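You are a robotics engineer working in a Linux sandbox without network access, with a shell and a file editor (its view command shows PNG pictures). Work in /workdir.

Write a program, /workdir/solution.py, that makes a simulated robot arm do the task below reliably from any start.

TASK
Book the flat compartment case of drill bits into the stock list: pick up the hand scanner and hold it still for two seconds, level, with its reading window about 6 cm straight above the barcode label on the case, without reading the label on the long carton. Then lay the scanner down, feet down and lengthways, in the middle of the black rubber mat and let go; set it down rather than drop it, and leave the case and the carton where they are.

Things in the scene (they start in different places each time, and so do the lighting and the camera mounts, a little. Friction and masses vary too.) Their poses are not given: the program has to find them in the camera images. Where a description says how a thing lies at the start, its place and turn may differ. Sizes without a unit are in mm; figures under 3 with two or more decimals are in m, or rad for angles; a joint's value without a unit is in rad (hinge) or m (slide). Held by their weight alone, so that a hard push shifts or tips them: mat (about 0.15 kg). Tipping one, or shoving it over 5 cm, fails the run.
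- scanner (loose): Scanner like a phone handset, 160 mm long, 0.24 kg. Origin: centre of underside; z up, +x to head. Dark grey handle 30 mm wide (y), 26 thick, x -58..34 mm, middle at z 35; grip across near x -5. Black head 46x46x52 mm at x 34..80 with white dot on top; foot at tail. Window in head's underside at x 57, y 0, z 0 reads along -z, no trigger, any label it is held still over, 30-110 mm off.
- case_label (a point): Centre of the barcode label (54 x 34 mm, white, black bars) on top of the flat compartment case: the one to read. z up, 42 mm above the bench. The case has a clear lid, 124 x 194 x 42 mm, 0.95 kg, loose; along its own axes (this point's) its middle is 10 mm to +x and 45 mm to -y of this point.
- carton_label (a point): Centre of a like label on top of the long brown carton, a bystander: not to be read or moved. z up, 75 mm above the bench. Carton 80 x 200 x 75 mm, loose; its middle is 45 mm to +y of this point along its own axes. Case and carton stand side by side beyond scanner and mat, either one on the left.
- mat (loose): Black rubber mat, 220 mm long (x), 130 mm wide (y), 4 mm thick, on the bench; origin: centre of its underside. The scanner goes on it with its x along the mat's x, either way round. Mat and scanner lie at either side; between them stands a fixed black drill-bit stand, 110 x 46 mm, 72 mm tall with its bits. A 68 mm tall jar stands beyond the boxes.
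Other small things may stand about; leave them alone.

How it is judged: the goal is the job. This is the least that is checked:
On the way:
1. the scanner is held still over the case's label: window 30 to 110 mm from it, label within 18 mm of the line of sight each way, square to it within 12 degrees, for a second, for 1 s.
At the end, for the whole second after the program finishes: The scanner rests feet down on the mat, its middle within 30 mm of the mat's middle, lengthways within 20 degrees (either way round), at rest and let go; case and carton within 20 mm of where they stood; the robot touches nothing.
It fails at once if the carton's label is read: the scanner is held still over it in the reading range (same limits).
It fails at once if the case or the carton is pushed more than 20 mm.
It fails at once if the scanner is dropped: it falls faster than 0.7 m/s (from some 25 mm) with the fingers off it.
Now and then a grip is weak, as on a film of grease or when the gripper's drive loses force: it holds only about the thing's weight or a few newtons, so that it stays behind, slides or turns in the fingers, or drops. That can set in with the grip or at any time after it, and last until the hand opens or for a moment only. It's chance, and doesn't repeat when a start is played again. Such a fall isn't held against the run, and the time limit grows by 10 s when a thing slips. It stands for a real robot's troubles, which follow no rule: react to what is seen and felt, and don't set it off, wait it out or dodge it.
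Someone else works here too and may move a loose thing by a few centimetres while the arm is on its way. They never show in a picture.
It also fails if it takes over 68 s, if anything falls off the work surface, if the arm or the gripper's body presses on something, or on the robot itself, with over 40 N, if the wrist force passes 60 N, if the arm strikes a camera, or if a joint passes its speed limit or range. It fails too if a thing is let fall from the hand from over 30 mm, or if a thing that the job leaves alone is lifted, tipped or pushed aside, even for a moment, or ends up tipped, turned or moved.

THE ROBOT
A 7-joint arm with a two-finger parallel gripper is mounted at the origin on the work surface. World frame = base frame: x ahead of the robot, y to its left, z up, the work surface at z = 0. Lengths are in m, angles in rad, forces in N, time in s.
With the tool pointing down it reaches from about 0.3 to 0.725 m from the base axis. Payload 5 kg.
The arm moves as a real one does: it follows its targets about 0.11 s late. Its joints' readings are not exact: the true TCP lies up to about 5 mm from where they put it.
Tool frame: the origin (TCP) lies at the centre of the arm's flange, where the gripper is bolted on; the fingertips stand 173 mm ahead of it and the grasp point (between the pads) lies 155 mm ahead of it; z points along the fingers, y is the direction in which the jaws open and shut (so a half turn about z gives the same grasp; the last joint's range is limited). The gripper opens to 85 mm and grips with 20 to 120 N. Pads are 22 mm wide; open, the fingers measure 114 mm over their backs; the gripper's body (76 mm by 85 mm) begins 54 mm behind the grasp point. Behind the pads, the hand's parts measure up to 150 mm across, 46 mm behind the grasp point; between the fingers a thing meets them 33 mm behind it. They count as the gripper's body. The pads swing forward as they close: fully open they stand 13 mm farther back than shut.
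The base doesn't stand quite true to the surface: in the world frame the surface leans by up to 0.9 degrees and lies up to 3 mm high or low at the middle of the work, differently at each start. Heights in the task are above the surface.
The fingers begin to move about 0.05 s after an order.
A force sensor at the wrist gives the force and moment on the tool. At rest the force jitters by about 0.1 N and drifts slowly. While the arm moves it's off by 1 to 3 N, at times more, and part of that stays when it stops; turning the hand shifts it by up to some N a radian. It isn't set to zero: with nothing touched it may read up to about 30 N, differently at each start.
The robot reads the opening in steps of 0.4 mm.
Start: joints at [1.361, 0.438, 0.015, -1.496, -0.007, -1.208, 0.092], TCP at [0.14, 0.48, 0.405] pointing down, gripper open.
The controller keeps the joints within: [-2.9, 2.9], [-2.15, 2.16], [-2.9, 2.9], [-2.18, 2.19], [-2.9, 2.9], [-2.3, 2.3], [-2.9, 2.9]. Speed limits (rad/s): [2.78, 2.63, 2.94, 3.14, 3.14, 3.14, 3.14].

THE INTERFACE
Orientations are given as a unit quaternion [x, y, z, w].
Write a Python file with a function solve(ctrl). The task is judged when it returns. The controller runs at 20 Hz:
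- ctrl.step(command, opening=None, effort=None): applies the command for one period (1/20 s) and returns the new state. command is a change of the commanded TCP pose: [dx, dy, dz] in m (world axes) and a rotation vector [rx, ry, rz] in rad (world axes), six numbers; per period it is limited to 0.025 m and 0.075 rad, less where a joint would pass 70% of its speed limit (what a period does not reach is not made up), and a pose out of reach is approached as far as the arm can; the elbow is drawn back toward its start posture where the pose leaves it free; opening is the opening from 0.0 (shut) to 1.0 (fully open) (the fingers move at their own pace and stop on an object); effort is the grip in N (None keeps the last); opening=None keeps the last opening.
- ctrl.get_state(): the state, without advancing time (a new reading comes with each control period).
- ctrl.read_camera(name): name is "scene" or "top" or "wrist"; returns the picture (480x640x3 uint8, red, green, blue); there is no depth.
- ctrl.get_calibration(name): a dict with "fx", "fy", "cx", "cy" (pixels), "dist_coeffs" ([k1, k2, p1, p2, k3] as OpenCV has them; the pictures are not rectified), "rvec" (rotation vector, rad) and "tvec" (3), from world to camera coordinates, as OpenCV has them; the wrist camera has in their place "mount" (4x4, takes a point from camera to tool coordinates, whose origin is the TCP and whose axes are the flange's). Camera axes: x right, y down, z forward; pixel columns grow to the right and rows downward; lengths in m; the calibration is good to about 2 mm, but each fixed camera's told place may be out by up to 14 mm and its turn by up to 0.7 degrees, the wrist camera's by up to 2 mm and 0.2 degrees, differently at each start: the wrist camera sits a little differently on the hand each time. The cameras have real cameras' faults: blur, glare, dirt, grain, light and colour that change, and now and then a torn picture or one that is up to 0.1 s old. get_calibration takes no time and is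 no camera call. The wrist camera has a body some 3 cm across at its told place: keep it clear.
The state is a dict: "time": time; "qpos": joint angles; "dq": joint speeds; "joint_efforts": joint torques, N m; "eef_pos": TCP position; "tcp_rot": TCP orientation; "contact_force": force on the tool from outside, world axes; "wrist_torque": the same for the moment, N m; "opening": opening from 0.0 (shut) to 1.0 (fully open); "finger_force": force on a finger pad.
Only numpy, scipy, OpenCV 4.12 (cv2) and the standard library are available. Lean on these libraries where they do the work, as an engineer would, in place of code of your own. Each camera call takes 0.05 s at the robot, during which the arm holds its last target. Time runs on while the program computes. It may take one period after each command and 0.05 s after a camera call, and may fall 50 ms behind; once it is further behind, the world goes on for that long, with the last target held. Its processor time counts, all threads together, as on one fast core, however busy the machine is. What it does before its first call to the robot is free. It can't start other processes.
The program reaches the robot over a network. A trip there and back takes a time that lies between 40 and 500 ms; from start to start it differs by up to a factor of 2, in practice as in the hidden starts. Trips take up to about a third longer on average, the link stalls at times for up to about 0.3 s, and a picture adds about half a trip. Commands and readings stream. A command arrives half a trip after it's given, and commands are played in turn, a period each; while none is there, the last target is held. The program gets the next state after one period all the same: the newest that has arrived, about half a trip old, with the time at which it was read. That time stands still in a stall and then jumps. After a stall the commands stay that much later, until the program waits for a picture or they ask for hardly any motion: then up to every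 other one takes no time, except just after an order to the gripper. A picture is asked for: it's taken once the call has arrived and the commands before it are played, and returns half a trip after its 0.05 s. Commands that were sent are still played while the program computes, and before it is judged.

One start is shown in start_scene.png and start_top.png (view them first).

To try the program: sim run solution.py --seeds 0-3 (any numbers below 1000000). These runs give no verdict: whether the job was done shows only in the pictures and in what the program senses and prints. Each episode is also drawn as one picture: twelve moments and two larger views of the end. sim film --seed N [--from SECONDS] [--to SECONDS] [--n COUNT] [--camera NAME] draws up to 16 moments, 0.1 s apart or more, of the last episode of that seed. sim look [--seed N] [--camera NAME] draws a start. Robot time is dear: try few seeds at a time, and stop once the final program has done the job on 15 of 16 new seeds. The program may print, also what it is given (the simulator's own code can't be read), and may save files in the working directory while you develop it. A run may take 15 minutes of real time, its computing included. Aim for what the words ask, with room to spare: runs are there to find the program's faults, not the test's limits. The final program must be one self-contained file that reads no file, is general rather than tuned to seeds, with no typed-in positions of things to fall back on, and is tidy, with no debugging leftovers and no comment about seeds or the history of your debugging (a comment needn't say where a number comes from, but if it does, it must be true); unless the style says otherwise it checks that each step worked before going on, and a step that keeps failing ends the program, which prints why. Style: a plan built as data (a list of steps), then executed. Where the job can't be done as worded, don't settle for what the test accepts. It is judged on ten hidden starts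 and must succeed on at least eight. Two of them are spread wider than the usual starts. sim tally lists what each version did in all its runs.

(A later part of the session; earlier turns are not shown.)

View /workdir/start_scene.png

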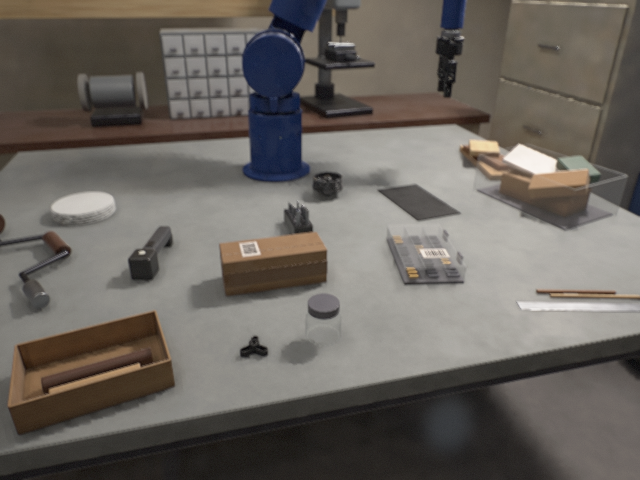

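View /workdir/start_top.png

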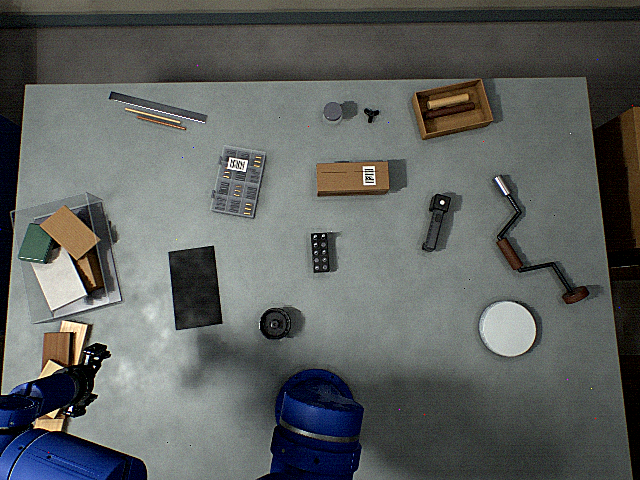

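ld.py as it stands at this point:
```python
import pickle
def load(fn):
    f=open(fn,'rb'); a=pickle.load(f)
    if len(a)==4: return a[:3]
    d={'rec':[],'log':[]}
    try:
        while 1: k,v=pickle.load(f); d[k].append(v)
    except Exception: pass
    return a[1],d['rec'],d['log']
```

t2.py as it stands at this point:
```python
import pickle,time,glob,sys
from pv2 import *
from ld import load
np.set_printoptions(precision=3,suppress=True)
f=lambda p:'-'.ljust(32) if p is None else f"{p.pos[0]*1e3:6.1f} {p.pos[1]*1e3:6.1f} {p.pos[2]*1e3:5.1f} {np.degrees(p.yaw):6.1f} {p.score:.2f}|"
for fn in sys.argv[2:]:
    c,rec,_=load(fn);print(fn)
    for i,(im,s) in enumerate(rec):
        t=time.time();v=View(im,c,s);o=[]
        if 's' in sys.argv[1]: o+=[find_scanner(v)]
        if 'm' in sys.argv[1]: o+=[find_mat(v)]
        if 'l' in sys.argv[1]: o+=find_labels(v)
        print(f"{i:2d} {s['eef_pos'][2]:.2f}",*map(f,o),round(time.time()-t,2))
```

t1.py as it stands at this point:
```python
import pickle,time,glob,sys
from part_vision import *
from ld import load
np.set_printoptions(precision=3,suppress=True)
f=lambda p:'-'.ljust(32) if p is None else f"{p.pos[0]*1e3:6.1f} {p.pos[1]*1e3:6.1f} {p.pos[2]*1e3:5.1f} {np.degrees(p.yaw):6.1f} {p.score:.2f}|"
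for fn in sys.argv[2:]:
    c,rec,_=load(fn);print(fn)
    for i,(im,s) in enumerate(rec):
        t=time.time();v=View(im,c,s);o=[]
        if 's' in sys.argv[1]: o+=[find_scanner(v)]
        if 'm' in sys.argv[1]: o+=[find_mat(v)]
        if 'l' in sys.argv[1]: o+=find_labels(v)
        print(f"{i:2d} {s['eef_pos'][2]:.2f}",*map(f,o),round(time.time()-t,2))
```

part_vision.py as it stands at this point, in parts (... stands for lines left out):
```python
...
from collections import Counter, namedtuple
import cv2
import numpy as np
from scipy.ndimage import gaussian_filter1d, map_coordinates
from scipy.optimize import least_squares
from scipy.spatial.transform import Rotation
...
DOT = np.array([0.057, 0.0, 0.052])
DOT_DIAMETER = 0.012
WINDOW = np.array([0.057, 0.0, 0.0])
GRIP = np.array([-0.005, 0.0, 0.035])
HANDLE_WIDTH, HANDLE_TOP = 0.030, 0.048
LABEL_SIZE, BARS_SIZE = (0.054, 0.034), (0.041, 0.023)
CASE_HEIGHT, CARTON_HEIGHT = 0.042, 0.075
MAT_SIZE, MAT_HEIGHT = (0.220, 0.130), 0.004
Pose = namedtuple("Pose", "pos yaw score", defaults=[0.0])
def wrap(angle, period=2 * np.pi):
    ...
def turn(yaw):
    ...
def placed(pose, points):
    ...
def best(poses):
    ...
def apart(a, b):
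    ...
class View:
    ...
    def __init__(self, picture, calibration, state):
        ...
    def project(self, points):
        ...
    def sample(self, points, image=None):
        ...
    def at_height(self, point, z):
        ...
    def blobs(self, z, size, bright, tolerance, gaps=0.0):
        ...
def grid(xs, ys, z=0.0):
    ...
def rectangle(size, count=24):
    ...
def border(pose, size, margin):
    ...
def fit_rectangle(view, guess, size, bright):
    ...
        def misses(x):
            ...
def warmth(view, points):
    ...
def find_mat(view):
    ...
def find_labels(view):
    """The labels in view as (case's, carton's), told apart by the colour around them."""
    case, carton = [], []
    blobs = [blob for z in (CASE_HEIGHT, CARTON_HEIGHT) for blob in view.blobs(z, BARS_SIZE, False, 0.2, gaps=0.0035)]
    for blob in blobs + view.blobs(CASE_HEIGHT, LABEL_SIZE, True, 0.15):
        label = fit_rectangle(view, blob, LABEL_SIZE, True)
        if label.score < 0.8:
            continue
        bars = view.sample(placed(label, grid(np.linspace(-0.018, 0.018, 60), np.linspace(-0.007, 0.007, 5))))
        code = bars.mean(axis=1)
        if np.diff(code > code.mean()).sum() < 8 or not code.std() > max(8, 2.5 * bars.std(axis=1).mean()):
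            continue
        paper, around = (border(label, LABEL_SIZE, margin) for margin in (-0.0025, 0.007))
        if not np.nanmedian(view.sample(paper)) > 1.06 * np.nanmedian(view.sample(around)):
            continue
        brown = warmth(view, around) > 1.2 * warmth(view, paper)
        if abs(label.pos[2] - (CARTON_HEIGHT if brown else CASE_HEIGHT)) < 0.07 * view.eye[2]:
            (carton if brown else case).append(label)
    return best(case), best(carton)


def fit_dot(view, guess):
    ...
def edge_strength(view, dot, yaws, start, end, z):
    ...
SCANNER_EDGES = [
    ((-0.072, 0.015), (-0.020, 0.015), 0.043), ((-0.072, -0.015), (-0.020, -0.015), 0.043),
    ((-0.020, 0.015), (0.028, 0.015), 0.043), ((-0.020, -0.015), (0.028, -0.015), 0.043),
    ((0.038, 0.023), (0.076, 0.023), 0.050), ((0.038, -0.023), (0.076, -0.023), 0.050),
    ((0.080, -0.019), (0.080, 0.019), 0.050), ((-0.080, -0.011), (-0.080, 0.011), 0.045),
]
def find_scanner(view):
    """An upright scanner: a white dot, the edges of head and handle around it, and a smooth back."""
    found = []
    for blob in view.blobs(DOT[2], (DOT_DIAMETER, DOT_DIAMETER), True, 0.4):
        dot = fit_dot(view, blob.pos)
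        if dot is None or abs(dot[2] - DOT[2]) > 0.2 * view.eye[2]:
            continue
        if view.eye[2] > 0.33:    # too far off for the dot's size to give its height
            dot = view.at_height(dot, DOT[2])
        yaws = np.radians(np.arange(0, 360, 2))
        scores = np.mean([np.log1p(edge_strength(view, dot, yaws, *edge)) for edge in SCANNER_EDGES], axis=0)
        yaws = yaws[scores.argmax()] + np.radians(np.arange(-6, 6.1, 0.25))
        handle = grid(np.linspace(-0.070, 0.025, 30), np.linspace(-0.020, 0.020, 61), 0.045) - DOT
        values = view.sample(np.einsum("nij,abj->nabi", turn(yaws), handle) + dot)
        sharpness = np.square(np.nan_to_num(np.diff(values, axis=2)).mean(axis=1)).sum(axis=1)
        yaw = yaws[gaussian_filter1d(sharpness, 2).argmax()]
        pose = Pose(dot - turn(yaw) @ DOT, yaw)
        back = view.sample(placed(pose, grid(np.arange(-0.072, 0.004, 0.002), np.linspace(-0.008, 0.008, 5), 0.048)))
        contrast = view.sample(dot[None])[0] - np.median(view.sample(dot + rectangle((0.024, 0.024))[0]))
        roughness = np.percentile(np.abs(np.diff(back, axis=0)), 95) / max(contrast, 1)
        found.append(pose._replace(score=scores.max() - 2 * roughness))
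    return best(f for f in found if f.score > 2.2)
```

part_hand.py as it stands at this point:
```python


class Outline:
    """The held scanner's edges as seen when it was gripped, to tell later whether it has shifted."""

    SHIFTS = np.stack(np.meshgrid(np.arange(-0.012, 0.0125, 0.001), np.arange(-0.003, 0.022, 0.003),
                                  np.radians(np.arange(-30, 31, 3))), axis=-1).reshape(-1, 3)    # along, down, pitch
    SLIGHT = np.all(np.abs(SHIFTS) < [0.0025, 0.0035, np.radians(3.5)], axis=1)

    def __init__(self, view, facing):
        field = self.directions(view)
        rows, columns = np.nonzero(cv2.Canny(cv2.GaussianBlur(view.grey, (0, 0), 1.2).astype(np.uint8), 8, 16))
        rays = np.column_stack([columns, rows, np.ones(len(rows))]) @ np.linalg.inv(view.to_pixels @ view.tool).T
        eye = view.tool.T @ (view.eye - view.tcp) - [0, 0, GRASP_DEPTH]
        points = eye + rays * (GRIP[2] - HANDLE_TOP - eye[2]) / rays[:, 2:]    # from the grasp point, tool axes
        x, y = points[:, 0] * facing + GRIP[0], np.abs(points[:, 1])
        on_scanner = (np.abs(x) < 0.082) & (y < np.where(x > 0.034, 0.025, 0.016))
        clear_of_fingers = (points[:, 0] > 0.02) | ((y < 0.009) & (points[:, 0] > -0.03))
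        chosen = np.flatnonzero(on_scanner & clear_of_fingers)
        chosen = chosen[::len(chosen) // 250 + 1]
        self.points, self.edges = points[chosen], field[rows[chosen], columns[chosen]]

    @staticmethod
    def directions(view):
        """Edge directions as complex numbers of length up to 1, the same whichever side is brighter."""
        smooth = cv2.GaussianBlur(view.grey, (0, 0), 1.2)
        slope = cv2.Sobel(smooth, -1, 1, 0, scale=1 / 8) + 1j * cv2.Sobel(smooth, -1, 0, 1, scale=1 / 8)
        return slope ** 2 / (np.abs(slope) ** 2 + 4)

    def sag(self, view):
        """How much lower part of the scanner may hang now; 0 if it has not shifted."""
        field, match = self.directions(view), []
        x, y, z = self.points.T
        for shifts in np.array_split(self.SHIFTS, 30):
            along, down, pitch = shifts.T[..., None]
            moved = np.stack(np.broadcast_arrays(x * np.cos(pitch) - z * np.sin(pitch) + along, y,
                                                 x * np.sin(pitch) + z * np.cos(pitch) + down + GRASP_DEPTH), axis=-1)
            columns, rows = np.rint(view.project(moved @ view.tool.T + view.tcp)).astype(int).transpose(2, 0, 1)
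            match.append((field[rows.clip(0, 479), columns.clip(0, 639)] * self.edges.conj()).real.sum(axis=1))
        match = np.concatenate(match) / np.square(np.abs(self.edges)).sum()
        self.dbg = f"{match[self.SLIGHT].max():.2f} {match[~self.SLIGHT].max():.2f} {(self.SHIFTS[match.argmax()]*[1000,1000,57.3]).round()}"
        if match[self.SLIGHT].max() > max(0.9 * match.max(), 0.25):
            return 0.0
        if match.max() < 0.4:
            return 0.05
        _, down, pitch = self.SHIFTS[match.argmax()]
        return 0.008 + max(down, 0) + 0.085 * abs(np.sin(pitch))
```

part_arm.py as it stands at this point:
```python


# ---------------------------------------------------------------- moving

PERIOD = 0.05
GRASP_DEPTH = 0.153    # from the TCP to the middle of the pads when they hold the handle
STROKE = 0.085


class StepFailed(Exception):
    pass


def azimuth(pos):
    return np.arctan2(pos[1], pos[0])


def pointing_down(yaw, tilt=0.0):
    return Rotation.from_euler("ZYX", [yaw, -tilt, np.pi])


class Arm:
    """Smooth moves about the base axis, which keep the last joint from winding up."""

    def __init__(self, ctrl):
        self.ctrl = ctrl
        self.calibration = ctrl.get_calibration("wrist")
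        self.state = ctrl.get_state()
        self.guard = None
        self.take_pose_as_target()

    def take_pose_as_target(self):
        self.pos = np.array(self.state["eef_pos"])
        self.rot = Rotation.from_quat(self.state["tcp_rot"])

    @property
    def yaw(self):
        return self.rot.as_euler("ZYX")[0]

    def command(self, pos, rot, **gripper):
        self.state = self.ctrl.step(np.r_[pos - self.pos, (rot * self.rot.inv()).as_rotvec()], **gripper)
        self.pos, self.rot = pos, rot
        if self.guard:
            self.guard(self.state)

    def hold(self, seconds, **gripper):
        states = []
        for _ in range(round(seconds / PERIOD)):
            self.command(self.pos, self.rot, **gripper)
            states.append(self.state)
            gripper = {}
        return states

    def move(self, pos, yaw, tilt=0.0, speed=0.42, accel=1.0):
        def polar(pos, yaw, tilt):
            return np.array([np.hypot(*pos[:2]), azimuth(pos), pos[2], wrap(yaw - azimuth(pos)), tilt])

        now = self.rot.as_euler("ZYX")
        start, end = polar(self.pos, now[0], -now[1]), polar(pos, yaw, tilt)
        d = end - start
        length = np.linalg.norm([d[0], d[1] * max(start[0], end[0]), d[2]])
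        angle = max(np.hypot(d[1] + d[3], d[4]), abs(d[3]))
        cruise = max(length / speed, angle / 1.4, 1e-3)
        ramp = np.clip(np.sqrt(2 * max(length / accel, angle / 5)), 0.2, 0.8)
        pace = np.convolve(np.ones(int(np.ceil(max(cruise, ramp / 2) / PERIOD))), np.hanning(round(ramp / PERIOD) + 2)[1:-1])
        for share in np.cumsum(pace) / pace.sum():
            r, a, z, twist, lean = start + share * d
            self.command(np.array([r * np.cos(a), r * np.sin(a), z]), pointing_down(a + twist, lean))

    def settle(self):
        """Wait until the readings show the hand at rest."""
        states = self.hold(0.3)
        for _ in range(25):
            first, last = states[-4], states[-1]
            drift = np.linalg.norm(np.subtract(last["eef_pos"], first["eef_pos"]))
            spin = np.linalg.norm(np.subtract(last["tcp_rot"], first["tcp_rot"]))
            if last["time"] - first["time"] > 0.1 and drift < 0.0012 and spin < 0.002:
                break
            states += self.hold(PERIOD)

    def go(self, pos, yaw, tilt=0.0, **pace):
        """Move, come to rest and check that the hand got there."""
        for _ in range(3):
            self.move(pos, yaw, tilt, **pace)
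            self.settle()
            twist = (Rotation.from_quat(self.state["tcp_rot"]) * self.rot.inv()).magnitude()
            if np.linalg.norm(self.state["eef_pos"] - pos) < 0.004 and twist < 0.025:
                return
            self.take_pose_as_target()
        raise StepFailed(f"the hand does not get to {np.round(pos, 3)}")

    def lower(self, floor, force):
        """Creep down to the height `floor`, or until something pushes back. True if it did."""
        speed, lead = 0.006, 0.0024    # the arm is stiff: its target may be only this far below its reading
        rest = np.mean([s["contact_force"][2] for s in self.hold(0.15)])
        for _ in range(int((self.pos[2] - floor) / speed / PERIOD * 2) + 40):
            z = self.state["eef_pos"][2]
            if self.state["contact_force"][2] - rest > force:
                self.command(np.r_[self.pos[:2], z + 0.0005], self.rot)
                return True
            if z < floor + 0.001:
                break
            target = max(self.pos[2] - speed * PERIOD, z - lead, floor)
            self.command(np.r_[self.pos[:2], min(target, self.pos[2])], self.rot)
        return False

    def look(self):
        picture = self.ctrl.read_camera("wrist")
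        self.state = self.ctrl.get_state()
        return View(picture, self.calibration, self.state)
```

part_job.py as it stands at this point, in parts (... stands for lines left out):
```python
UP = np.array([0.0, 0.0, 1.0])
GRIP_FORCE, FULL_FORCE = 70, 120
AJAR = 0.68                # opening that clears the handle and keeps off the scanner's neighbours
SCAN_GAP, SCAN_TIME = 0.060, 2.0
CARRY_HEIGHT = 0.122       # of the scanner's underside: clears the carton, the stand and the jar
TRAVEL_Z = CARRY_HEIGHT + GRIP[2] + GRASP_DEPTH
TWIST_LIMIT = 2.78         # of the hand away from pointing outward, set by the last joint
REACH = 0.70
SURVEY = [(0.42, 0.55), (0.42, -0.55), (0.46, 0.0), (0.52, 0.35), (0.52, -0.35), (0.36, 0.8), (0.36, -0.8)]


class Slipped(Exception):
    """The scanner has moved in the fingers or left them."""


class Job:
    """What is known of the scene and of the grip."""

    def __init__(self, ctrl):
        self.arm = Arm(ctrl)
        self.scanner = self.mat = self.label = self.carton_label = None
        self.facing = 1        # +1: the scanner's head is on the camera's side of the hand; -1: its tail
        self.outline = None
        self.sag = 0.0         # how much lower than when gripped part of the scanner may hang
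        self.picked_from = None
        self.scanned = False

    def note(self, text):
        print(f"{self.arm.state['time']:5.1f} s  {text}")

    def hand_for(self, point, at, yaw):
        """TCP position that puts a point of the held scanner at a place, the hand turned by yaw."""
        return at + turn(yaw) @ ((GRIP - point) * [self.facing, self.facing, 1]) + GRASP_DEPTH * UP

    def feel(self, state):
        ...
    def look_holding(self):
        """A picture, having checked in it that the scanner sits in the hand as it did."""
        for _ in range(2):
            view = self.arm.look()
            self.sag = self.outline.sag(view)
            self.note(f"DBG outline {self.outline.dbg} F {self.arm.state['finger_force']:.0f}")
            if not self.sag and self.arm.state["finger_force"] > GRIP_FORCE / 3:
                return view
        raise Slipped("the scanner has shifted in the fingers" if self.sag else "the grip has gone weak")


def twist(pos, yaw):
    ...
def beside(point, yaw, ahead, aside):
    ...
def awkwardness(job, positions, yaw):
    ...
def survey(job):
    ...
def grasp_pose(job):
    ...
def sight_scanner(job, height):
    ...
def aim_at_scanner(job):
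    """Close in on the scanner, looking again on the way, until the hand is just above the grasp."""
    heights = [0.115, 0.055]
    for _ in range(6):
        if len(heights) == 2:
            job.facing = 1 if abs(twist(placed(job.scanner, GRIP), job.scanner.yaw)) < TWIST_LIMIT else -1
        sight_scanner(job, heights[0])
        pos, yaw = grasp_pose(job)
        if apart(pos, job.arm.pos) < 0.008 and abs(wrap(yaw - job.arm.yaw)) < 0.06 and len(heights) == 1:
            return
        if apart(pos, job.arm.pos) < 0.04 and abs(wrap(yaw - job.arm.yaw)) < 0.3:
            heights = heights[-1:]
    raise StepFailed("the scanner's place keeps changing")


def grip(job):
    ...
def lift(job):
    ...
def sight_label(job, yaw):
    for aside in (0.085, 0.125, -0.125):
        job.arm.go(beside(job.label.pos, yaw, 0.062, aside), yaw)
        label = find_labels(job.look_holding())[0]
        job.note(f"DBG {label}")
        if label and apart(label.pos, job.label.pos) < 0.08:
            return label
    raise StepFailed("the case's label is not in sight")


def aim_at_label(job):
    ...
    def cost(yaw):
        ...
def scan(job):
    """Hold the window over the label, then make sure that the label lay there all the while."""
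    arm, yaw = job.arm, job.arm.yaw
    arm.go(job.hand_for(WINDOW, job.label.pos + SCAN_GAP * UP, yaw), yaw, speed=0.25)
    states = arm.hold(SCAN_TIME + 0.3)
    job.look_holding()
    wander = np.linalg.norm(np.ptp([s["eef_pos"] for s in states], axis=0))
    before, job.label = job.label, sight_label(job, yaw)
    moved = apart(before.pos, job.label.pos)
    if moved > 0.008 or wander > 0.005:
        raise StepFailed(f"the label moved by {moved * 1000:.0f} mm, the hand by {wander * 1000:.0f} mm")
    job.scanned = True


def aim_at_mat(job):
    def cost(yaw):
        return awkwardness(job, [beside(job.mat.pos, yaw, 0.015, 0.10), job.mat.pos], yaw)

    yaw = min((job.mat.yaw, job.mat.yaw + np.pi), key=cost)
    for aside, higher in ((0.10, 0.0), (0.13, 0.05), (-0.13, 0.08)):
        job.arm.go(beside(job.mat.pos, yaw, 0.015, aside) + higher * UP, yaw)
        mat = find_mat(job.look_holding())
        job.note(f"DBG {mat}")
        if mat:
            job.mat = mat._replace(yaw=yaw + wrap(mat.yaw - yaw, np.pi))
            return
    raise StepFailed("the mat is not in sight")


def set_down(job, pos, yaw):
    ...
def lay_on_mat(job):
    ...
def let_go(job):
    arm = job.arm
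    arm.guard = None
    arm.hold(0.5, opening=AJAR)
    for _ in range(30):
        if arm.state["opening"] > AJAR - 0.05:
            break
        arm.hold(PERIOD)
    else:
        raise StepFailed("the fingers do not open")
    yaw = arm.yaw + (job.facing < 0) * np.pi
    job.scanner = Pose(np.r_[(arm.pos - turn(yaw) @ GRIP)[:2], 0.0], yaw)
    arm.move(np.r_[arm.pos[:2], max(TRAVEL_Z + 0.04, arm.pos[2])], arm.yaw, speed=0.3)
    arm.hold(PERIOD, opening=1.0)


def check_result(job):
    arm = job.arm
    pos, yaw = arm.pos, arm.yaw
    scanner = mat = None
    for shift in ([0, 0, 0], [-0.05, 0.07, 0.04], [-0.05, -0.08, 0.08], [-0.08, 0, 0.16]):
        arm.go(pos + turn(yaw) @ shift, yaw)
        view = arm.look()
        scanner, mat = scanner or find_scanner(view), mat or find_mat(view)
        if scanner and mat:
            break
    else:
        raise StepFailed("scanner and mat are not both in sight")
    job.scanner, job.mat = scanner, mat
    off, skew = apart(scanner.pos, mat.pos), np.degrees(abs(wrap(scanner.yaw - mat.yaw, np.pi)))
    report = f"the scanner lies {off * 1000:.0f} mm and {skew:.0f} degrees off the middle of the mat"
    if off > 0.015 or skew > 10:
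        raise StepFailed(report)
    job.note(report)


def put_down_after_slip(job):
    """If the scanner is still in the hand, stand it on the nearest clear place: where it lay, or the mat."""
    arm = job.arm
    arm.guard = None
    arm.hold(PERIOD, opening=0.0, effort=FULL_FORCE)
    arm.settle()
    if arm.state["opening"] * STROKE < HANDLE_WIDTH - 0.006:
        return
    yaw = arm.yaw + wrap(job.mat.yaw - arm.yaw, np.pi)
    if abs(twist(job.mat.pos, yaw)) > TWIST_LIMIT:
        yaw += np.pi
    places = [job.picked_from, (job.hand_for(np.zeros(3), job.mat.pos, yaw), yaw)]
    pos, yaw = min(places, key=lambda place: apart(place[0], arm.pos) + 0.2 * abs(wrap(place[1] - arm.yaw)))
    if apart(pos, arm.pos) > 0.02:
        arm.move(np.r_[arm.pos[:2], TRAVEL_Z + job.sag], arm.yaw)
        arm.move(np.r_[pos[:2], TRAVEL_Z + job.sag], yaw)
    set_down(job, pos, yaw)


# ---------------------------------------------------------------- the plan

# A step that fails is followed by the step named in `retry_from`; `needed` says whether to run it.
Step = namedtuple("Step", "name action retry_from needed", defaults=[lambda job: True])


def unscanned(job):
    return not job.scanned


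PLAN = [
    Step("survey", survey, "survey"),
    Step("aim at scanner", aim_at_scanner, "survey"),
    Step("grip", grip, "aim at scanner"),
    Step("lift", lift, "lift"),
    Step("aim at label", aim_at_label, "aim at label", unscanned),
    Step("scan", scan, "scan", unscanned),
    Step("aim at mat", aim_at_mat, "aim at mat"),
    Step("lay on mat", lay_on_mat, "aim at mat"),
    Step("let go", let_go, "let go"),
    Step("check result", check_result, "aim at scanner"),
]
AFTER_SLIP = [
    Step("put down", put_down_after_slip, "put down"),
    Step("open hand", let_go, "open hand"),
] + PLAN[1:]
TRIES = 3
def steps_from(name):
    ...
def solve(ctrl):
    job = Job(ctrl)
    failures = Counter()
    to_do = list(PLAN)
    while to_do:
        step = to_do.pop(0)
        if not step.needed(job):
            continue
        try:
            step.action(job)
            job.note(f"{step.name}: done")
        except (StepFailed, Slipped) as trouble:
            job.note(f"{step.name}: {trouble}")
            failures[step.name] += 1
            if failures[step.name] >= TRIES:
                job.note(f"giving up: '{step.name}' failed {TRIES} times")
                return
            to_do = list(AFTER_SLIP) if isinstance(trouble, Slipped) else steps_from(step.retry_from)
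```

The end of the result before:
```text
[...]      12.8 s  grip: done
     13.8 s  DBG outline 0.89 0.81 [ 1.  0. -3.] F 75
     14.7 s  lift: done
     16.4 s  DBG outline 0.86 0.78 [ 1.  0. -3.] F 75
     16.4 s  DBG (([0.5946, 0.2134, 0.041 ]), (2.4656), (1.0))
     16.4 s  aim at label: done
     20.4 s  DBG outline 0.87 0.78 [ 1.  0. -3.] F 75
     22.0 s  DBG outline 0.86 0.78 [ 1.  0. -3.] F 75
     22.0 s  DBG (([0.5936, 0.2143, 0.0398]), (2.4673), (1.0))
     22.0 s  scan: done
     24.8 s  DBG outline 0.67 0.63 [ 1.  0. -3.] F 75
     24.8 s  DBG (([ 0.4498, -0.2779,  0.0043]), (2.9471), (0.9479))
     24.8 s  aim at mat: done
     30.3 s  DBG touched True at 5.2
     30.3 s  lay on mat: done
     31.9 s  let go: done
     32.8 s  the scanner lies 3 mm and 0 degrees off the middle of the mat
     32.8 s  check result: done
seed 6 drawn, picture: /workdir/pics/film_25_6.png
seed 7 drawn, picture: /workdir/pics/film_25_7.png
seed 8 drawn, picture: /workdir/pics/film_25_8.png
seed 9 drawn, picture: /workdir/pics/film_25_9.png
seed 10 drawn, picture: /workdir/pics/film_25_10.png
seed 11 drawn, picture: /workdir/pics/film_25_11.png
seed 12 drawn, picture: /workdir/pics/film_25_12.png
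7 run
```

```bash
cd /workdir; python3 - <<'E'
from ld import load
import cv2,numpy as np
a=load('data/r220151628.pkl')[1]; b=load('data/r220085982.pkl')[1]; d=load('data/r220085977.pkl')[1]
cv2.imwrite('m1.png',np.vstack([np.hstack([a[6][0],a[7][0],a[8][0]]),np.hstack([b[6][0],b[11][0],d[9][0]])])[...,::-1])
E
sed 's/^        if label.score < 0.8/        print("  L",blob.pos.round(3),label.pos.round(3),round(label.yaw,2),round(label.score,2))\n&/' part_vision.py > pv2.py;  python3 t2.py l data/r220151628.pkl | grep -A28 "^ 5"
```

View /workdir/m1.png

```text
 5 0.21 -                                -                                0.16
  L [ 0.578 -0.126  0.042] [ 0.579 -0.125  0.047] 2.75 0.75
  L [ 0.627 -0.117  0.042] [ 0.632 -0.117  0.035] 1.18 0.54
  L [ 0.611 -0.155  0.042] [ 0.614 -0.16   0.037] 1.17 0.72
  L [ 0.545 -0.126  0.042] [ 0.547 -0.125  0.042] 1.33 0.4
  L [ 0.362 -0.144  0.075] [ 0.362 -0.144  0.075] 0.61 0.0
  L [ 0.574 -0.117  0.075] [ 0.574 -0.121  0.067] 2.75 0.6
  L [ 0.336 -0.158  0.042] [ 0.333 -0.158  0.037] 0.34 0.36
  L [ 0.524 -0.175  0.042] [ 0.521 -0.177  0.031] 1.17 0.5
 6 0.31 -                                -                                0.29
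  L [ 0.577 -0.125  0.042] [ 0.579 -0.127  0.04 ] 2.75 0.97
  L [ 0.403 -0.058  0.042] [ 0.403 -0.058  0.042] 0.93 0.0
  L [ 0.624 -0.113  0.042] [ 0.624 -0.11   0.048] 1.18 0.4
  L [ 0.609 -0.151  0.042] [ 0.61  -0.158  0.027] 1.17 0.49
  L [ 0.544 -0.213  0.042] [ 0.546 -0.217  0.039] 1.19 0.4
  L [ 0.558 -0.087  0.042] [ 0.558 -0.081  0.055] 1.17 0.55
  L [ 0.34  -0.114  0.075] [ 0.34  -0.114  0.075] 0.61 0.0
  L [ 0.403 -0.149  0.075] [ 0.403 -0.149  0.075] 0.33 0.0
  L [ 0.42  -0.056  0.075] [ 0.42  -0.056  0.075] 0.92 0.0
  L [ 0.57  -0.112  0.075] [ 0.569 -0.11   0.074] 2.75 0.47
  L [0.328 0.033 0.075] [0.328 0.033 0.075] 0.44 0.0
 7 0.31  579.0 -126.5  40.2  157.3 0.97| -                                0.27
  L [ 0.407 -0.212  0.042] [ 0.407 -0.212  0.042] 0.58 0.0
  L [ 0.631 -0.125  0.042] [ 0.629 -0.125  0.051] 1.19 0.57
  L [ 0.437 -0.199  0.075] [ 0.437 -0.199  0.075] 0.58 0.0
  L [ 0.477 -0.055  0.075] [ 0.477 -0.055  0.075] 1.29 0.0
  L [ 0.493 -0.104  0.075] [ 0.495 -0.105  0.078] 3.21 0.44
  L [ 0.41  -0.216  0.042] [ 0.409 -0.219  0.039] 0.06 0.0
 8 0.29 -                                -                                0.15
```

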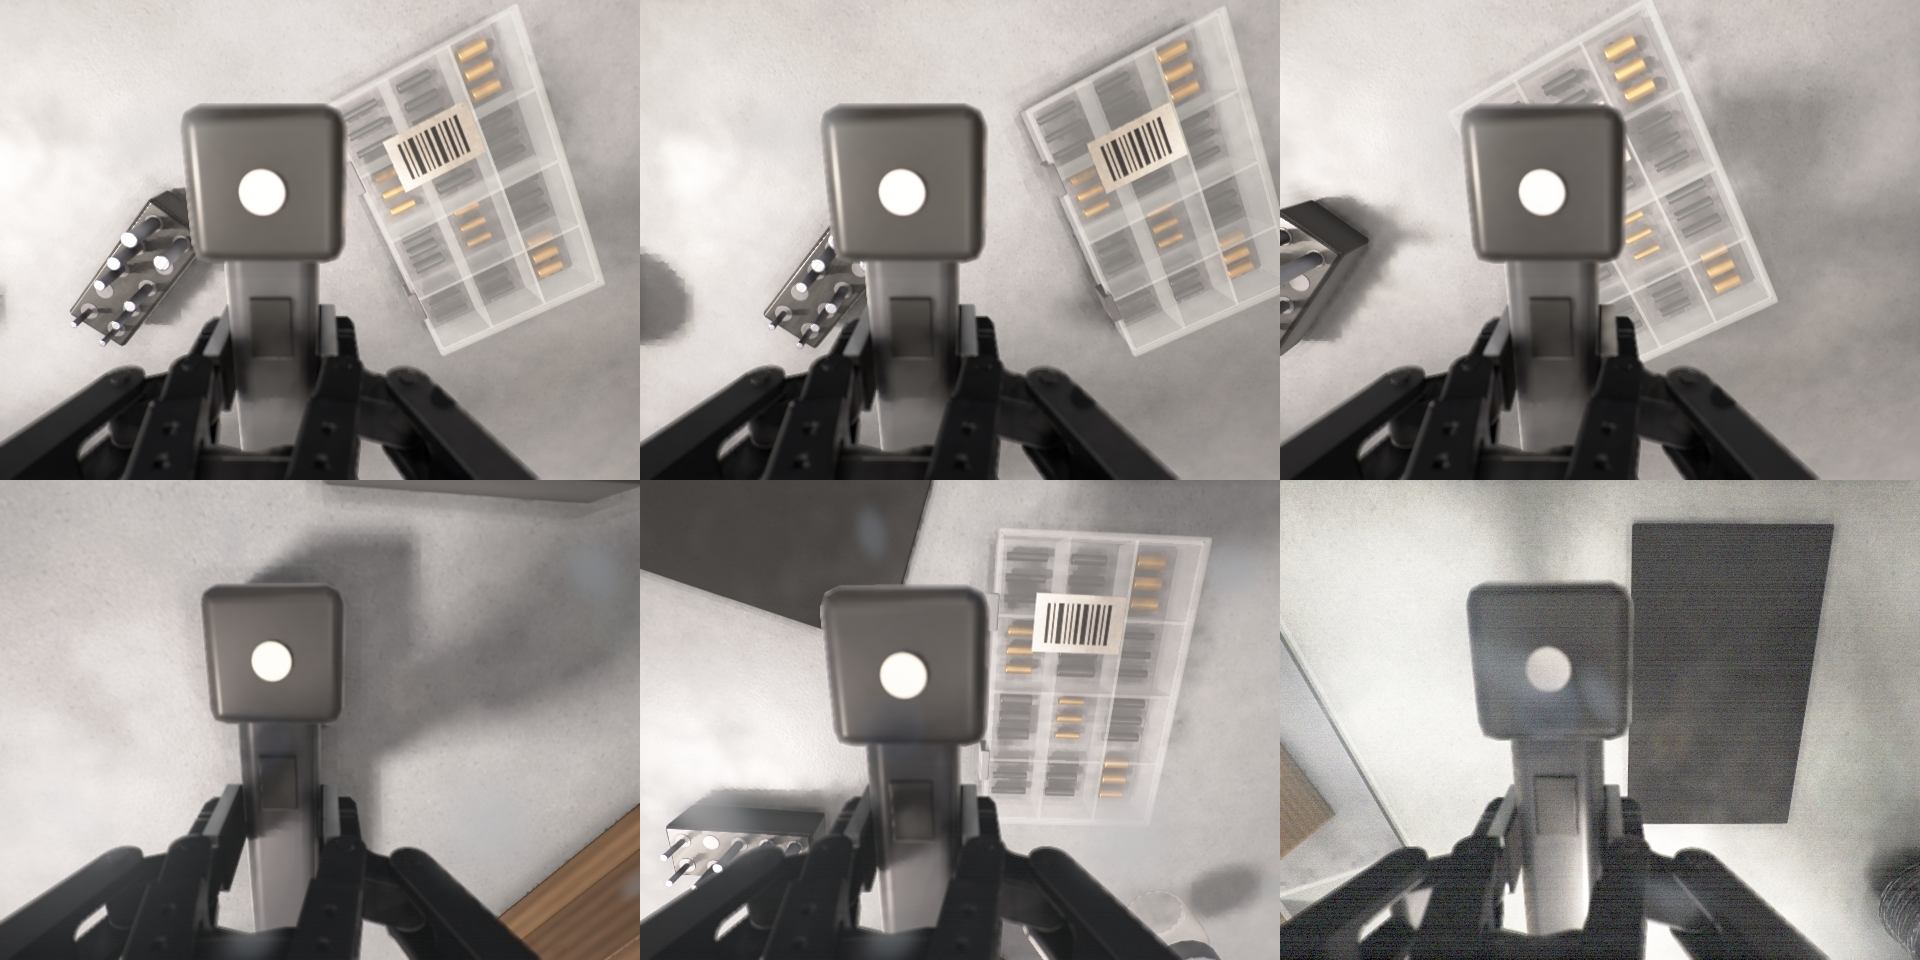

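```bash
cd /workdir; python3 - <<'E'
def rep(s,a,b):
    assert a in s,a
    return s.replace(a,b)
s=open('part_vision.py').read()
s=rep(s,"if label.score < 0.8:","if label.score < 0.68:")
s=rep(s,"if not np.nanmedian(view.sample(paper)) > 1.06 * np.nanmedian(view.sample(around)):","if not np.nanmedian(view.sample(paper)) > 1.1 * code.mean() or warmth(view, paper) > 1.45:")
s=rep(s,"return best(f for f in found if f.score > 2.2)","return best(f for f in found if f.score > 2.2 and f.pos[2] > -0.02)")
open('part_vision.py','w').write(s)

s=open('part_hand.py').read()
s=rep(s,"""        chosen = chosen[::len(chosen) // 250 + 1]
""","""        chosen = chosen[np.argsort(-np.abs(field[rows[chosen], columns[chosen]]))[:1000:4]]
""")
s='\n'.join(l for l in s.split('\n') if 'dbg' not in l)
open('part_hand.py','w').write(s)

s=open('part_arm.py').read()
s=rep(s,'''class StepFailed(Exception):
    pass
''','''class StepFailed(Exception):
    """A step's check did not come out right."""


class Slipped(Exception):
    """The scanner has moved in the fingers or left them."""


class OutOfTime(Exception):
    """The time allowed for the job is used up."""
''')
s=rep(s,"        self.guard = None\n","        self.guard = None    # called with each new state; may raise\n        self.deadline = TIME_LIMIT\n")
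s=rep(s,"STROKE = 0.085\n","STROKE = 0.085\nTIME_LIMIT, TIME_FOR_SLIP = 66.0, 10.0\n")
s=rep(s,"        if self.guard:\n",'        if self.state["time"] > self.deadline:\n            raise OutOfTime\n        if self.guard:\n')
s=rep(s,"speed=0.42, accel=1.0):","speed=0.42):")
s=rep(s,"max(length / accel, angle / 5)","max(length, angle / 5)")
s=rep(s,"        pace = np.convolve(np.ones(int(np.ceil(max(cruise, ramp / 2) / PERIOD))), np.hanning(round(ramp / PERIOD) + 2)[1:-1])","        steady = np.ones(int(np.ceil(max(cruise, ramp / 2) / PERIOD)))\n        pace = np.convolve(steady, np.hanning(round(ramp / PERIOD) + 2)[1:-1])")
s=rep(s,"        for share in np.cumsum","        for share in np.cumsum")
open('part_arm.py','w').write(s)
E
cat > part_job.py <<'E'


# ---------------------------------------------------------------- the job

UP = np.array([0.0, 0.0, 1.0])
GRIP_FORCE, FULL_FORCE = 70, 120
AJAR = 0.68                # opening that clears the handle and keeps off the scanner's neighbours
SCAN_GAP, SCAN_TIME = 0.060, 2.0
CARRY_HEIGHT = 0.122       # of the scanner's underside: clears the carton, the stand and the jar
CARRY_SPEED = 0.3
TRAVEL_Z = CARRY_HEIGHT + GRIP[2] + GRASP_DEPTH
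TWIST_LIMIT = 2.78         # of the hand away from pointing outward, set by the last joint
REACH = (0.33, 0.70)

# Viewpoints, tried in turn until one serves.
SURVEY_VIEWS = [(0.42, 0.55), (0.42, -0.55), (0.48, 0.0), (0.52, 0.35), (0.52, -0.35),
                (0.36, 0.8), (0.36, -0.8)]                                        # radius, bearing
SCANNER_VIEWS = [(0, 0, 0), (-0.04, 0.06, 0.04), (-0.05, -0.07, 0.08), (-0.08, 0, 0.16)]    # shifts of the hand
LABEL_VIEWS = [(-0.065, 0.09, 0), (-0.065, 0.13, 0), (-0.065, -0.125, 0), (-0.03, 0.09, 0.05)]    # hand from label
MAT_VIEWS = [(-0.015, 0.105, 0), (-0.015, 0.13, 0.05), (-0.015, -0.15, 0.08)]                     # hand from mat


class Job:
    """What is known of the scene and of the grip."""

    def __init__(self, ctrl):
        self.arm = Arm(ctrl)
        self.scanner = self.mat = self.label = self.carton_label = None
        self.facing = 1        # +1: the scanner's head is on the camera's side of the hand; -1: its tail
        self.outline = None
        self.sag = 0.0         # how much lower than when gripped part of the scanner may hang
        self.picked_from = None
        self.scanned = self.finished = False

    def note(self, text):
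        print(f"{self.arm.state['time']:5.1f} s  {text}")

    def hand_for(self, point, at, yaw):
        """TCP position that puts a point of the held scanner at a place, the hand turned by yaw."""
        return at + turn(yaw) @ ((GRIP - point) * [self.facing, self.facing, 1]) + GRASP_DEPTH * UP

    def viewpoint(self, thing, yaw, shift):
        """TCP position beside a thing; where the window would face the carton's label, out of its range."""
        pos = np.r_[thing.pos[:2], TRAVEL_Z] + turn(yaw) @ shift
        if self.carton_label and apart(pos, self.hand_for(WINDOW, self.carton_label.pos, yaw)) < 0.06:
            pos[2] = TRAVEL_Z + 0.09
        return pos

    def look_holding(self):
        """A picture, having checked in it that the scanner sits in the hand as it did."""
        for _ in range(2):
            view = self.arm.look()
            self.sag = self.outline.sag(view)
            if not self.sag and firm(self.arm.state):
                return view
        raise Slipped("the scanner has shifted in the fingers" if self.sag else "the grip has gone weak")


def firm(state):
    return state["finger_force"] > GRIP_FORCE / 3


def empty(state):
    return state["opening"] * STROKE < HANDLE_WIDTH - 0.006


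def watch_for_loss(state):
    if empty(state):
        raise Slipped("the scanner has left the fingers")


def twist(pos, yaw):
    return wrap(yaw - azimuth(pos))


def awkwardness(job, stops, yaw):
    """Cost of one turn of the hand at some TCP positions: the arm's limits first, then the turning."""
    radii = np.array([np.hypot(*pos[:2]) for pos in stops])
    twists = np.array([twist(pos, yaw) for pos in stops])
    beyond = 10 * np.abs(radii - radii.clip(*REACH)).sum() + (np.abs(twists) - TWIST_LIMIT).clip(0).sum()
    swing = abs(twists[0] - twist(job.arm.pos, job.arm.yaw))
    return 100 * beyond + swing + 1.05 * abs(twists[-1])


def survey(job):
    """Look down from high up, from one place after another, until the things are found."""
    arm = job.arm
    arm.move(np.r_[arm.pos[:2], max(arm.pos[2], TRAVEL_Z + 0.05)], arm.yaw)
    seen = {"scanner": [], "mat": [job.mat], "label": [job.label], "carton_label": [job.carton_label]}
    for count, (radius, bearing) in enumerate(SURVEY_VIEWS, 1):
        arm.go(turn(bearing) @ [radius, 0, 0.64], bearing, tilt=0.2)
        view = arm.look()
        for name, pose in zip(seen, (find_scanner(view), find_mat(view), *find_labels(view))):
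            seen[name].append(pose)
            setattr(job, name, best(filter(None, seen[name])))
        missing = [name for name in ("scanner", "mat", "label") if getattr(job, name) is None]
        if not missing and count >= (2 if job.carton_label else 3):
            return ", ".join(f"{name} at {getattr(job, name).pos[:2].round(3)}" for name in seen if getattr(job, name))
    raise StepFailed("not seen: " + ", ".join(missing))


def grasp_pose(job):
    return placed(job.scanner, GRIP) + GRASP_DEPTH * UP, job.scanner.yaw + (job.facing < 0) * np.pi


def sight_scanner(job, height):
    """Look at the scanner from about a height above the grasp."""
    pos, yaw = grasp_pose(job)
    for shift in SCANNER_VIEWS:
        job.arm.go(pos + height * UP + turn(yaw) @ shift, yaw)
        scanner = find_scanner(job.arm.look())
        if scanner:
            return scanner
    raise StepFailed("no upright scanner is in sight here")


def aim_at_scanner(job):
    """Close in on the scanner, looking again on the way, until the hand is just above the grasp."""
    close = False
    for _ in range(6):
        if not close:
            job.facing = 1 if abs(twist(placed(job.scanner, GRIP), job.scanner.yaw)) < TWIST_LIMIT else -1
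        job.scanner = sight_scanner(job, 0.055 if close else 0.115)
        pos, yaw = grasp_pose(job)
        off, skew = apart(pos, job.arm.pos), abs(wrap(yaw - job.arm.yaw))
        if close and off < 0.008 and skew < 0.06:
            return f"scanner at {job.scanner.pos.round(3)}"
        close = off < 0.04 and skew < 0.3
    raise StepFailed("the scanner's place is not confirmed from close above")


def grip(job):
    arm = job.arm
    pos, yaw = grasp_pose(job)
    arm.hold(0.1, opening=AJAR)
    arm.move(pos + 0.035 * UP, yaw, speed=0.15)
    arm.go(pos, yaw, speed=0.08)
    arm.hold(0.6, opening=0.0, effort=GRIP_FORCE)
    view = arm.look()
    width = arm.state["opening"] * STROKE
    report = f"fingers {width * 1000:.0f} mm apart, {arm.state['finger_force']:.0f} N"
    if abs(width - HANDLE_WIDTH) > 0.004 or not firm(arm.state):
        let_go(job)
        raise StepFailed("no proper hold: " + report)
    job.picked_from, job.outline, job.sag = (pos, yaw), Outline(view, job.facing), 0.0
    arm.guard = watch_for_loss
    return report


def lift(job):
    pos, yaw = job.picked_from
    job.arm.go(pos + 0.015 * UP, yaw)
    job.look_holding()
    job.arm.move(np.r_[pos[:2], max(TRAVEL_Z, pos[2] + 0.03)], yaw, speed=0.2)


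def sight_label(job, yaw):
    for shift in LABEL_VIEWS:
        job.arm.go(job.viewpoint(job.label, yaw, shift), yaw, speed=CARRY_SPEED)
        label, carton_label = find_labels(job.look_holding())
        job.carton_label = carton_label or job.carton_label
        if label and apart(label.pos, job.label.pos) < 0.08:
            return label
    raise StepFailed("the case's label is not in sight")


def aim_at_label(job):
    def cost(yaw):
        stops = [job.viewpoint(job.label, yaw, LABEL_VIEWS[0]), job.hand_for(WINDOW, job.label.pos, yaw)]
        return awkwardness(job, stops, yaw)

    job.label = sight_label(job, min(np.radians(np.arange(-180, 180, 5)), key=cost))
    return f"label at {job.label.pos.round(3)}"


def scan(job):
    """Hold the window over the label, then make sure that the label lay there all the while."""
    arm, yaw = job.arm, job.arm.yaw
    arm.go(job.hand_for(WINDOW, job.label.pos + SCAN_GAP * UP, yaw), yaw, speed=0.25)
    path = np.array([state["eef_pos"] for state in arm.hold(SCAN_TIME + 0.3)])
    job.look_holding()
    job.label = sight_label(job, yaw)
    miss = path.mean(axis=0) - job.hand_for(WINDOW, job.label.pos, yaw)
    off, gap, wander = np.hypot(*miss[:2]), miss[2], np.linalg.norm(np.ptp(path, axis=0))
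    report = f"window {gap * 1000:.0f} mm above the label, {off * 1000:.0f} mm aside, still to {wander * 1000:.1f} mm"
    if off > 0.009 or abs(gap - SCAN_GAP) > 0.015 or wander > 0.005:
        raise StepFailed(report)
    job.scanned = True
    return report


def yaw_at_mat(job):
    """The handier of the two turns of the hand that lay the scanner along the mat."""
    return min((job.mat.yaw, job.mat.yaw + np.pi),
               key=lambda yaw: awkwardness(job, [job.viewpoint(job.mat, yaw, MAT_VIEWS[0]), job.mat.pos], yaw))


def aim_at_mat(job):
    yaw = yaw_at_mat(job)
    for shift in MAT_VIEWS:
        job.arm.go(job.viewpoint(job.mat, yaw, shift), yaw, speed=CARRY_SPEED)
        mat = find_mat(job.look_holding())
        if mat:
            job.mat = mat._replace(yaw=yaw + wrap(mat.yaw - yaw, np.pi))
            return f"mat at {mat.pos.round(3)}"
    raise StepFailed("the mat is not in sight")


def set_down(job, pos, yaw):
    """Lower the scanner until it bears on what is under it, expected with the TCP at `pos`.

    It goes down tail first, by a hair: it then gives way by turning between the pads, which softens
    the touch. One that hangs askew is pressed on until it stands level.
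    """
    arm = job.arm
    tilt = 0.0 if job.sag else 0.04 * job.facing
    pos = pos - turn(yaw) @ [GRASP_DEPTH * np.sin(tilt), 0, 0]
    arm.go(np.r_[pos[:2], min(pos[2] + 0.020 + job.sag, max(arm.pos[2], pos[2]))], yaw, tilt, speed=0.2)
    touched = arm.lower(pos[2] - 0.005, 22 if job.sag else 3.5)
    height = (arm.state["eef_pos"][2] - pos[2]) * 1000
    return f"{'touch felt' if touched else 'no touch felt'} at {height:+.0f} mm from the expected height"


def lay_on_mat(job):
    pos, yaw = job.hand_for(np.zeros(3), job.mat.pos, job.mat.yaw), job.mat.yaw
    job.arm.move(np.r_[pos[:2], TRAVEL_Z], yaw, speed=CARRY_SPEED)
    job.arm.go(pos + 0.045 * UP, yaw, speed=0.2)
    job.look_holding()
    return set_down(job, pos, yaw)


def let_go(job):
    arm = job.arm
    arm.guard = None
    arm.hold(0.5, opening=AJAR)
    for _ in range(30):
        if arm.state["opening"] > AJAR - 0.05:
            break
        arm.hold(PERIOD)
    else:
        raise StepFailed("the fingers do not open")
    yaw = arm.yaw + (job.facing < 0) * np.pi
    job.scanner = Pose(np.r_[(arm.pos - turn(yaw) @ GRIP)[:2], 0.0], yaw)
    arm.move(np.r_[arm.pos[:2], max(TRAVEL_Z + 0.03, arm.pos[2])], arm.yaw, speed=0.3)
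    arm.hold(PERIOD, opening=1.0)


def check_result(job):
    arm = job.arm
    pos, yaw = arm.pos, arm.yaw
    scanner = mat = None
    for shift in SCANNER_VIEWS:
        arm.go(pos + turn(yaw) @ shift, yaw)
        view = arm.look()
        scanner, mat = scanner or find_scanner(view), mat or find_mat(view)
        if scanner and mat:
            break
    else:
        raise StepFailed("scanner and mat are not both in sight")
    job.scanner, job.mat = scanner, mat
    off, skew = apart(scanner.pos, mat.pos), np.degrees(abs(wrap(scanner.yaw - mat.yaw, np.pi)))
    report = f"the scanner lies {off * 1000:.0f} mm and {skew:.0f} degrees off the middle of the mat"
    if off > 0.015 or skew > 10:
        raise StepFailed(report)
    job.finished = True
    return report


def put_down_safely(job):
    """If the scanner is still in the hand, stand it on the nearest clear place: where it lay, or the mat."""
    arm = job.arm
    arm.guard = None
    arm.hold(PERIOD, opening=0.0, effort=FULL_FORCE)
    arm.settle()
    if empty(arm.state):
        return "the hand is empty"
    yaw = yaw_at_mat(job)
    places = [job.picked_from, (job.hand_for(np.zeros(3), job.mat.pos, yaw), yaw)]
    pos, yaw = min(places, key=lambda place: apart(place[0], arm.pos) + 0.1 * abs(wrap(place[1] - arm.yaw)))
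    if apart(pos, arm.pos) > 0.02:
        arm.move(np.r_[arm.pos[:2], TRAVEL_Z + job.sag / 2], arm.yaw, speed=0.15)
        arm.move(np.r_[pos[:2], TRAVEL_Z + job.sag / 2], yaw, speed=CARRY_SPEED)
    if empty(arm.state):
        return "the scanner was lost on the way"
    return set_down(job, pos, yaw)


# ---------------------------------------------------------------- the plan

# A step runs if `needed`. If it fails, the plan is taken up again at the step named in `retry_from`.
Step = namedtuple("Step", "name action retry_from needed", defaults=[lambda job: True])


def unscanned(job):
    return not job.scanned


def scanned_and_at_mat(job):
    return job.scanned and apart(job.arm.pos, job.mat.pos) < 0.03


PLAN = [
    Step("survey", survey, "survey"),
    Step("aim at scanner", aim_at_scanner, "survey"),
    Step("grip", grip, "aim at scanner"),
    Step("lift", lift, "lift"),
    Step("aim at label", aim_at_label, "aim at label", unscanned),
    Step("scan", scan, "scan", unscanned),
    Step("aim at mat", aim_at_mat, "aim at mat"),
    Step("lay on mat", lay_on_mat, "aim at mat"),
    Step("let go", let_go, "let go"),
    Step("check result", check_result, "aim at scanner"),
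]
AFTER_SLIP = [
    Step("put down", put_down_safely, "put down"),
    Step("open hand", let_go, "open hand"),
    Step("check result", check_result, "aim at scanner", scanned_and_at_mat),
    *PLAN[1:],
]
TRIES = 3


def steps_from(name):
    steps = PLAN if any(step.name == name for step in PLAN) else AFTER_SLIP
    return steps[[step.name for step in steps].index(name):]


def solve(ctrl):
    job = Job(ctrl)
    failures = Counter()
    to_do = list(PLAN)
    while to_do and not job.finished:
        step = to_do.pop(0)
        if not step.needed(job):
            continue
        try:
            job.note(f"{step.name}: {step.action(job) or 'done'}")
        except OutOfTime:
            job.note(f"giving up: the time ran out during '{step.name}'")
            return
        except (StepFailed, Slipped) as trouble:
            job.note(f"{step.name} FAILED: {trouble}")
            failures[step.name] += 1
            if failures[step.name] == TRIES:
                job.note(f"giving up: '{step.name}' failed {TRIES} times")
                return
            if isinstance(trouble, Slipped):
                job.arm.deadline = TIME_LIMIT + TIME_FOR_SLIP
                to_do = list(AFTER_SLIP)
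            else:
                to_do = steps_from(step.retry_from)
E
cat part_vision.py part_arm.py part_hand.py part_job.py > solution.py
python3 t1.py l data/*.pkl | grep -vE "^.{8}(- +){2}[0-9]" | cut -c1-75
```

```text
data/r219110674.pkl
 0 0.64  651.2 -108.1  34.8   41.3 1.00|  638.6  157.2  65.3  167.4 1.00| 0
 1 0.64  650.4 -101.8  34.3   40.5 1.00| -                                0
data/r219321515.pkl
 0 0.64  598.1  -79.8  33.7   45.9 1.00|  643.7  141.3  71.4    6.6 1.00| 0
 1 0.64  595.2  -73.0  35.3   46.2 1.00| -                                0
 6 0.30  598.6  -73.3  40.7   46.1 1.00| -                                0
 8 0.30  597.6  -72.5  39.3   46.1 1.00| -                                0
 9 0.29  613.0  -22.1  34.3  136.4 0.72| -                                0
10 0.30  598.5  -72.5  39.5   46.0 1.00| -                                0
data/r219321547.pkl
 0 0.64  650.0 -108.2  34.6   41.1 1.00|  637.6  156.9  64.1  167.3 1.00| 0
 1 0.64  651.0 -101.3  31.9   40.5 1.00| -                                0
 6 0.30  649.3 -104.3  36.8   41.1 0.97| -                                0
 7 0.30  648.9 -105.1  37.5   41.2 0.98| -                                0
 9 0.30  649.0 -104.8  37.1   41.0 0.98| -                                0
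10 0.30  648.9 -104.6  38.1   40.9 0.97| -                                0
11 0.30  694.3  -86.6  40.1  131.0 0.74| -                                0
12 0.30  649.3 -105.9  37.4   40.9 0.97| -                                0
13 0.30  648.9 -104.7  38.1   40.7 0.97| -                                0
14 0.30  649.2 -104.7  38.0   40.9 0.99| -                                0
data/r219456408.pkl
 0 0.64  650.8  203.4  57.8    3.7 1.00| -                                0
 1 0.64 -                                 592.0 -204.7  82.1  178.4 1.00| 0
data/r219714752.pkl
 0 0.64  650.0 -108.2  34.6   41.1 1.00|  637.6  156.9  64.1  167.3 1.00| 0
 1 0.64  650.9 -101.3  31.9   40.5 1.00| -                                0
 6 0.30  648.0 -104.2  36.0   41.1 0.97| -                                0
 8 0.30  649.1 -105.1  37.4   40.9 0.95| -                                0
data/r219714831.pkl
 0 0.64  697.4   48.9  38.2  156.7 1.00| -                                0
 1 0.64 -                                 663.9 -203.5  69.1   10.0 1.00| 0
 6 0.30  699.1   52.9  40.8  156.8 0.99| -                                0
 8 0.30  699.2   52.6  40.3  156.8 1.00| -                                0
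data/r219714900.pkl
 0 0.64  651.0  203.5  57.9    3.6 1.00| -                                0
 1 0.64 -                                 592.0 -204.8  82.3  178.5 1.00| 0
 6 0.30  657.3  203.2  44.3    3.5 0.89| -                                0
 7 0.29  704.9  182.2  43.9   93.3 0.79| -                                0
 8 0.30  657.4  203.5  43.6    3.7 0.96| -                                0
data/r219715110.pkl
 0 0.64  598.1  -79.8  33.7   45.9 1.00|  643.7  141.3  71.4    6.6 1.00| 0
 1 0.64  595.2  -73.0  35.2   46.3 1.00| -                                0
 6 0.30  597.3  -74.6  39.4   46.1 1.00| -                                0
 8 0.30  597.4  -74.1  39.4   46.1 1.00| -                                0
data/r219800992.pkl
 1 0.64  608.0 -205.3  35.3   61.4 1.00| -                                0
 6 0.30  607.7 -206.6  42.0   61.3 1.00| -                                0
 8 0.30  608.4 -207.3  42.3   61.2 1.00| -                                0
data/r219805240.pkl
 0 0.64  695.5  145.0  36.6  108.9 1.00| -                                0
 1 0.64 -                                 705.9 -214.4  62.3   11.2 1.00| 0
 6 0.30  693.5  148.5  39.0  109.0 1.00| -                                0
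 7 0.30  693.5  148.4  38.3  109.0 1.00| -                                0
 8 0.30  693.5  148.3  38.2  109.0 1.00| -                                0
13 0.30  693.4  148.1  39.1  108.9 1.00| -                                0
15 0.30  693.5  148.5  38.3  109.0 1.00| -                                0
data/r220038130.pkl
 0 0.64  651.0  203.5  57.9    3.6 1.00| -                                0
 1 0.64 -                                 591.9 -204.8  82.5  178.6 1.00| 0
 6 0.31  657.0  203.6  44.0    3.6 0.88| -                                0
 7 0.29  704.2  181.9  43.3   93.5 0.76| -                                0
 8 0.31  658.0  203.0  43.8    3.6 0.97| -                                0
data/r220085977.pkl
 0 0.64  649.0  -40.8  37.3  120.9 1.00|  632.2  146.6  69.3  155.0 1.00| 0
 1 0.64  646.1  -34.5  37.5  120.5 1.00| -                                0
 6 0.31  646.8  -37.0  41.8  121.0 1.00| -                                0
 8 0.31  647.4  -38.2  43.7  120.9 1.00| -                                0
data/r220085982.pkl
 0 0.64  610.0  206.7  39.2   13.0 1.00| -                                0
 1 0.64 -                                 579.1 -223.1  66.7  154.1 1.00| 0
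11 0.31  608.8  210.1  45.7   13.2 0.82| -                                0
13 0.31  609.0  209.3  45.5   12.8 0.81| -                                0
data/r220085994.pkl
 0 0.64 -                                 616.3  142.2  63.9  178.4 1.00| 0
 1 0.64  610.4 -192.4  34.6  110.9 1.00| -                                0
 6 0.31  611.3 -192.2  39.5  110.8 0.95| -                                0
 8 0.31  611.1 -192.1  39.5  110.8 0.93| -                                0
data/r220086005.pkl
 0 0.64  528.1   77.3  40.0  125.3 1.00| -                                0
 1 0.64  524.5   79.5  44.7  125.1 1.00|  656.3 -198.3  74.3   24.4 1.00| 0
 6 0.31  527.4   78.7  43.1  125.4 1.00| -                                0
 8 0.31  527.3   79.2  43.1  125.4 1.00| -                                0
data/r220151628.pkl
 0 0.64  580.1 -128.5  39.5  157.4 1.00|  708.5  185.0  68.1    0.6 1.00| 0
 1 0.64  579.2 -124.8  37.0  157.3 1.00| -                                0
 6 0.31  579.1 -124.9  47.1  157.6 0.75| -                                0
 7 0.31  579.0 -126.5  40.2  157.3 0.97| -                                0
 9 0.31  577.0 -126.1  46.7  157.5 0.74| -                                0
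10 0.31  578.6 -128.0  40.6  157.2 0.98| -                                0
data/r220156736.pkl
 0 0.64 -                                 651.3   90.7  70.1  166.7 1.00| 0
 1 0.64  578.2 -262.8  32.4  150.1 1.00|  652.7   99.4  61.3  166.7 0.81| 0
 6 0.31  579.0 -263.0  39.4  150.1 1.00| -                                0
 8 0.31  578.6 -262.9  38.7  150.1 1.00| -                                0
data/r220159583.pkl
 0 0.64  592.9  212.9  39.3  141.4 1.00| -                                0
 1 0.64 -                                 667.9 -216.7  74.7    4.8 1.00| 0
 6 0.31  594.6  213.4  41.0  141.3 1.00| -                                0
 8 0.31  593.6  214.3  39.8  141.4 1.00| -                                0
data/s0.pkl
 0 0.62  580.7 -127.7  37.2  157.7 0.86|  707.7  187.2  66.2    0.9 1.00| 0
 1 0.62  580.1 -125.9  37.4  157.8 1.00|  706.1  189.9  69.1    0.7 1.00| 0
 2 0.62  579.0 -125.2  38.5  157.1 1.00| -                                0
 3 0.42  578.7 -125.7  40.1  156.9 1.00| -                                0
 4 0.42  579.4 -126.8  40.0  157.3 1.00| -                                0
 5 0.42  578.6 -131.2  37.4  157.8 1.00|  705.8  184.5  71.4    0.4 1.00| 0
data/s1.pkl
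 0 0.62 -                                 653.1   95.6  73.1  166.7 1.00| 0
 1 0.62  579.5 -264.3  42.5  150.1 1.00|  653.0   93.1  67.4  166.8 1.00| 0
 2 0.62  578.4 -262.7  32.8  150.1 1.00| -                                0
 3 0.42  578.4 -262.2  35.4  150.1 1.00| -                                0
 4 0.42  578.4 -263.6  36.8  150.0 1.00| -                                0
 5 0.42 -                                 653.2   91.5  68.8  166.4 1.00| 0
data/s2.pkl
 0 0.62 -                                 617.9  145.8  67.9  178.6 1.00| 0
 1 0.62  612.3 -192.2  41.0  111.0 1.00|  616.1  146.5  67.8  178.3 1.00| 0
 2 0.62  610.6 -192.6  34.7  110.8 1.00| -                                0
 3 0.42  610.2 -192.2  38.6  110.9 1.00| -                                0
 4 0.42  610.1 -193.4  38.7  110.8 1.00| -                                0
 5 0.42 -                                 616.3  143.0  71.4  178.2 1.00| 0
data/s3.pkl
 0 0.62  609.6  210.0  40.9   13.5 1.00| -                                0
 1 0.62  610.2  210.7  35.7   13.1 1.00|  579.5 -223.8  72.1  154.5 1.00| 0
 2 0.62 -                                 579.8 -223.0  66.3  154.0 1.00| 0
 3 0.42 -                                 579.2 -222.4  71.1  154.0 1.00| 0
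 4 0.42 -                                 576.4 -224.3  65.5  154.3 0.97| 0
 5 0.42  610.7  207.0  39.2   12.8 1.00| -                                0
 6 0.42  610.2  208.3  39.4   13.0 1.00| -                                0
```

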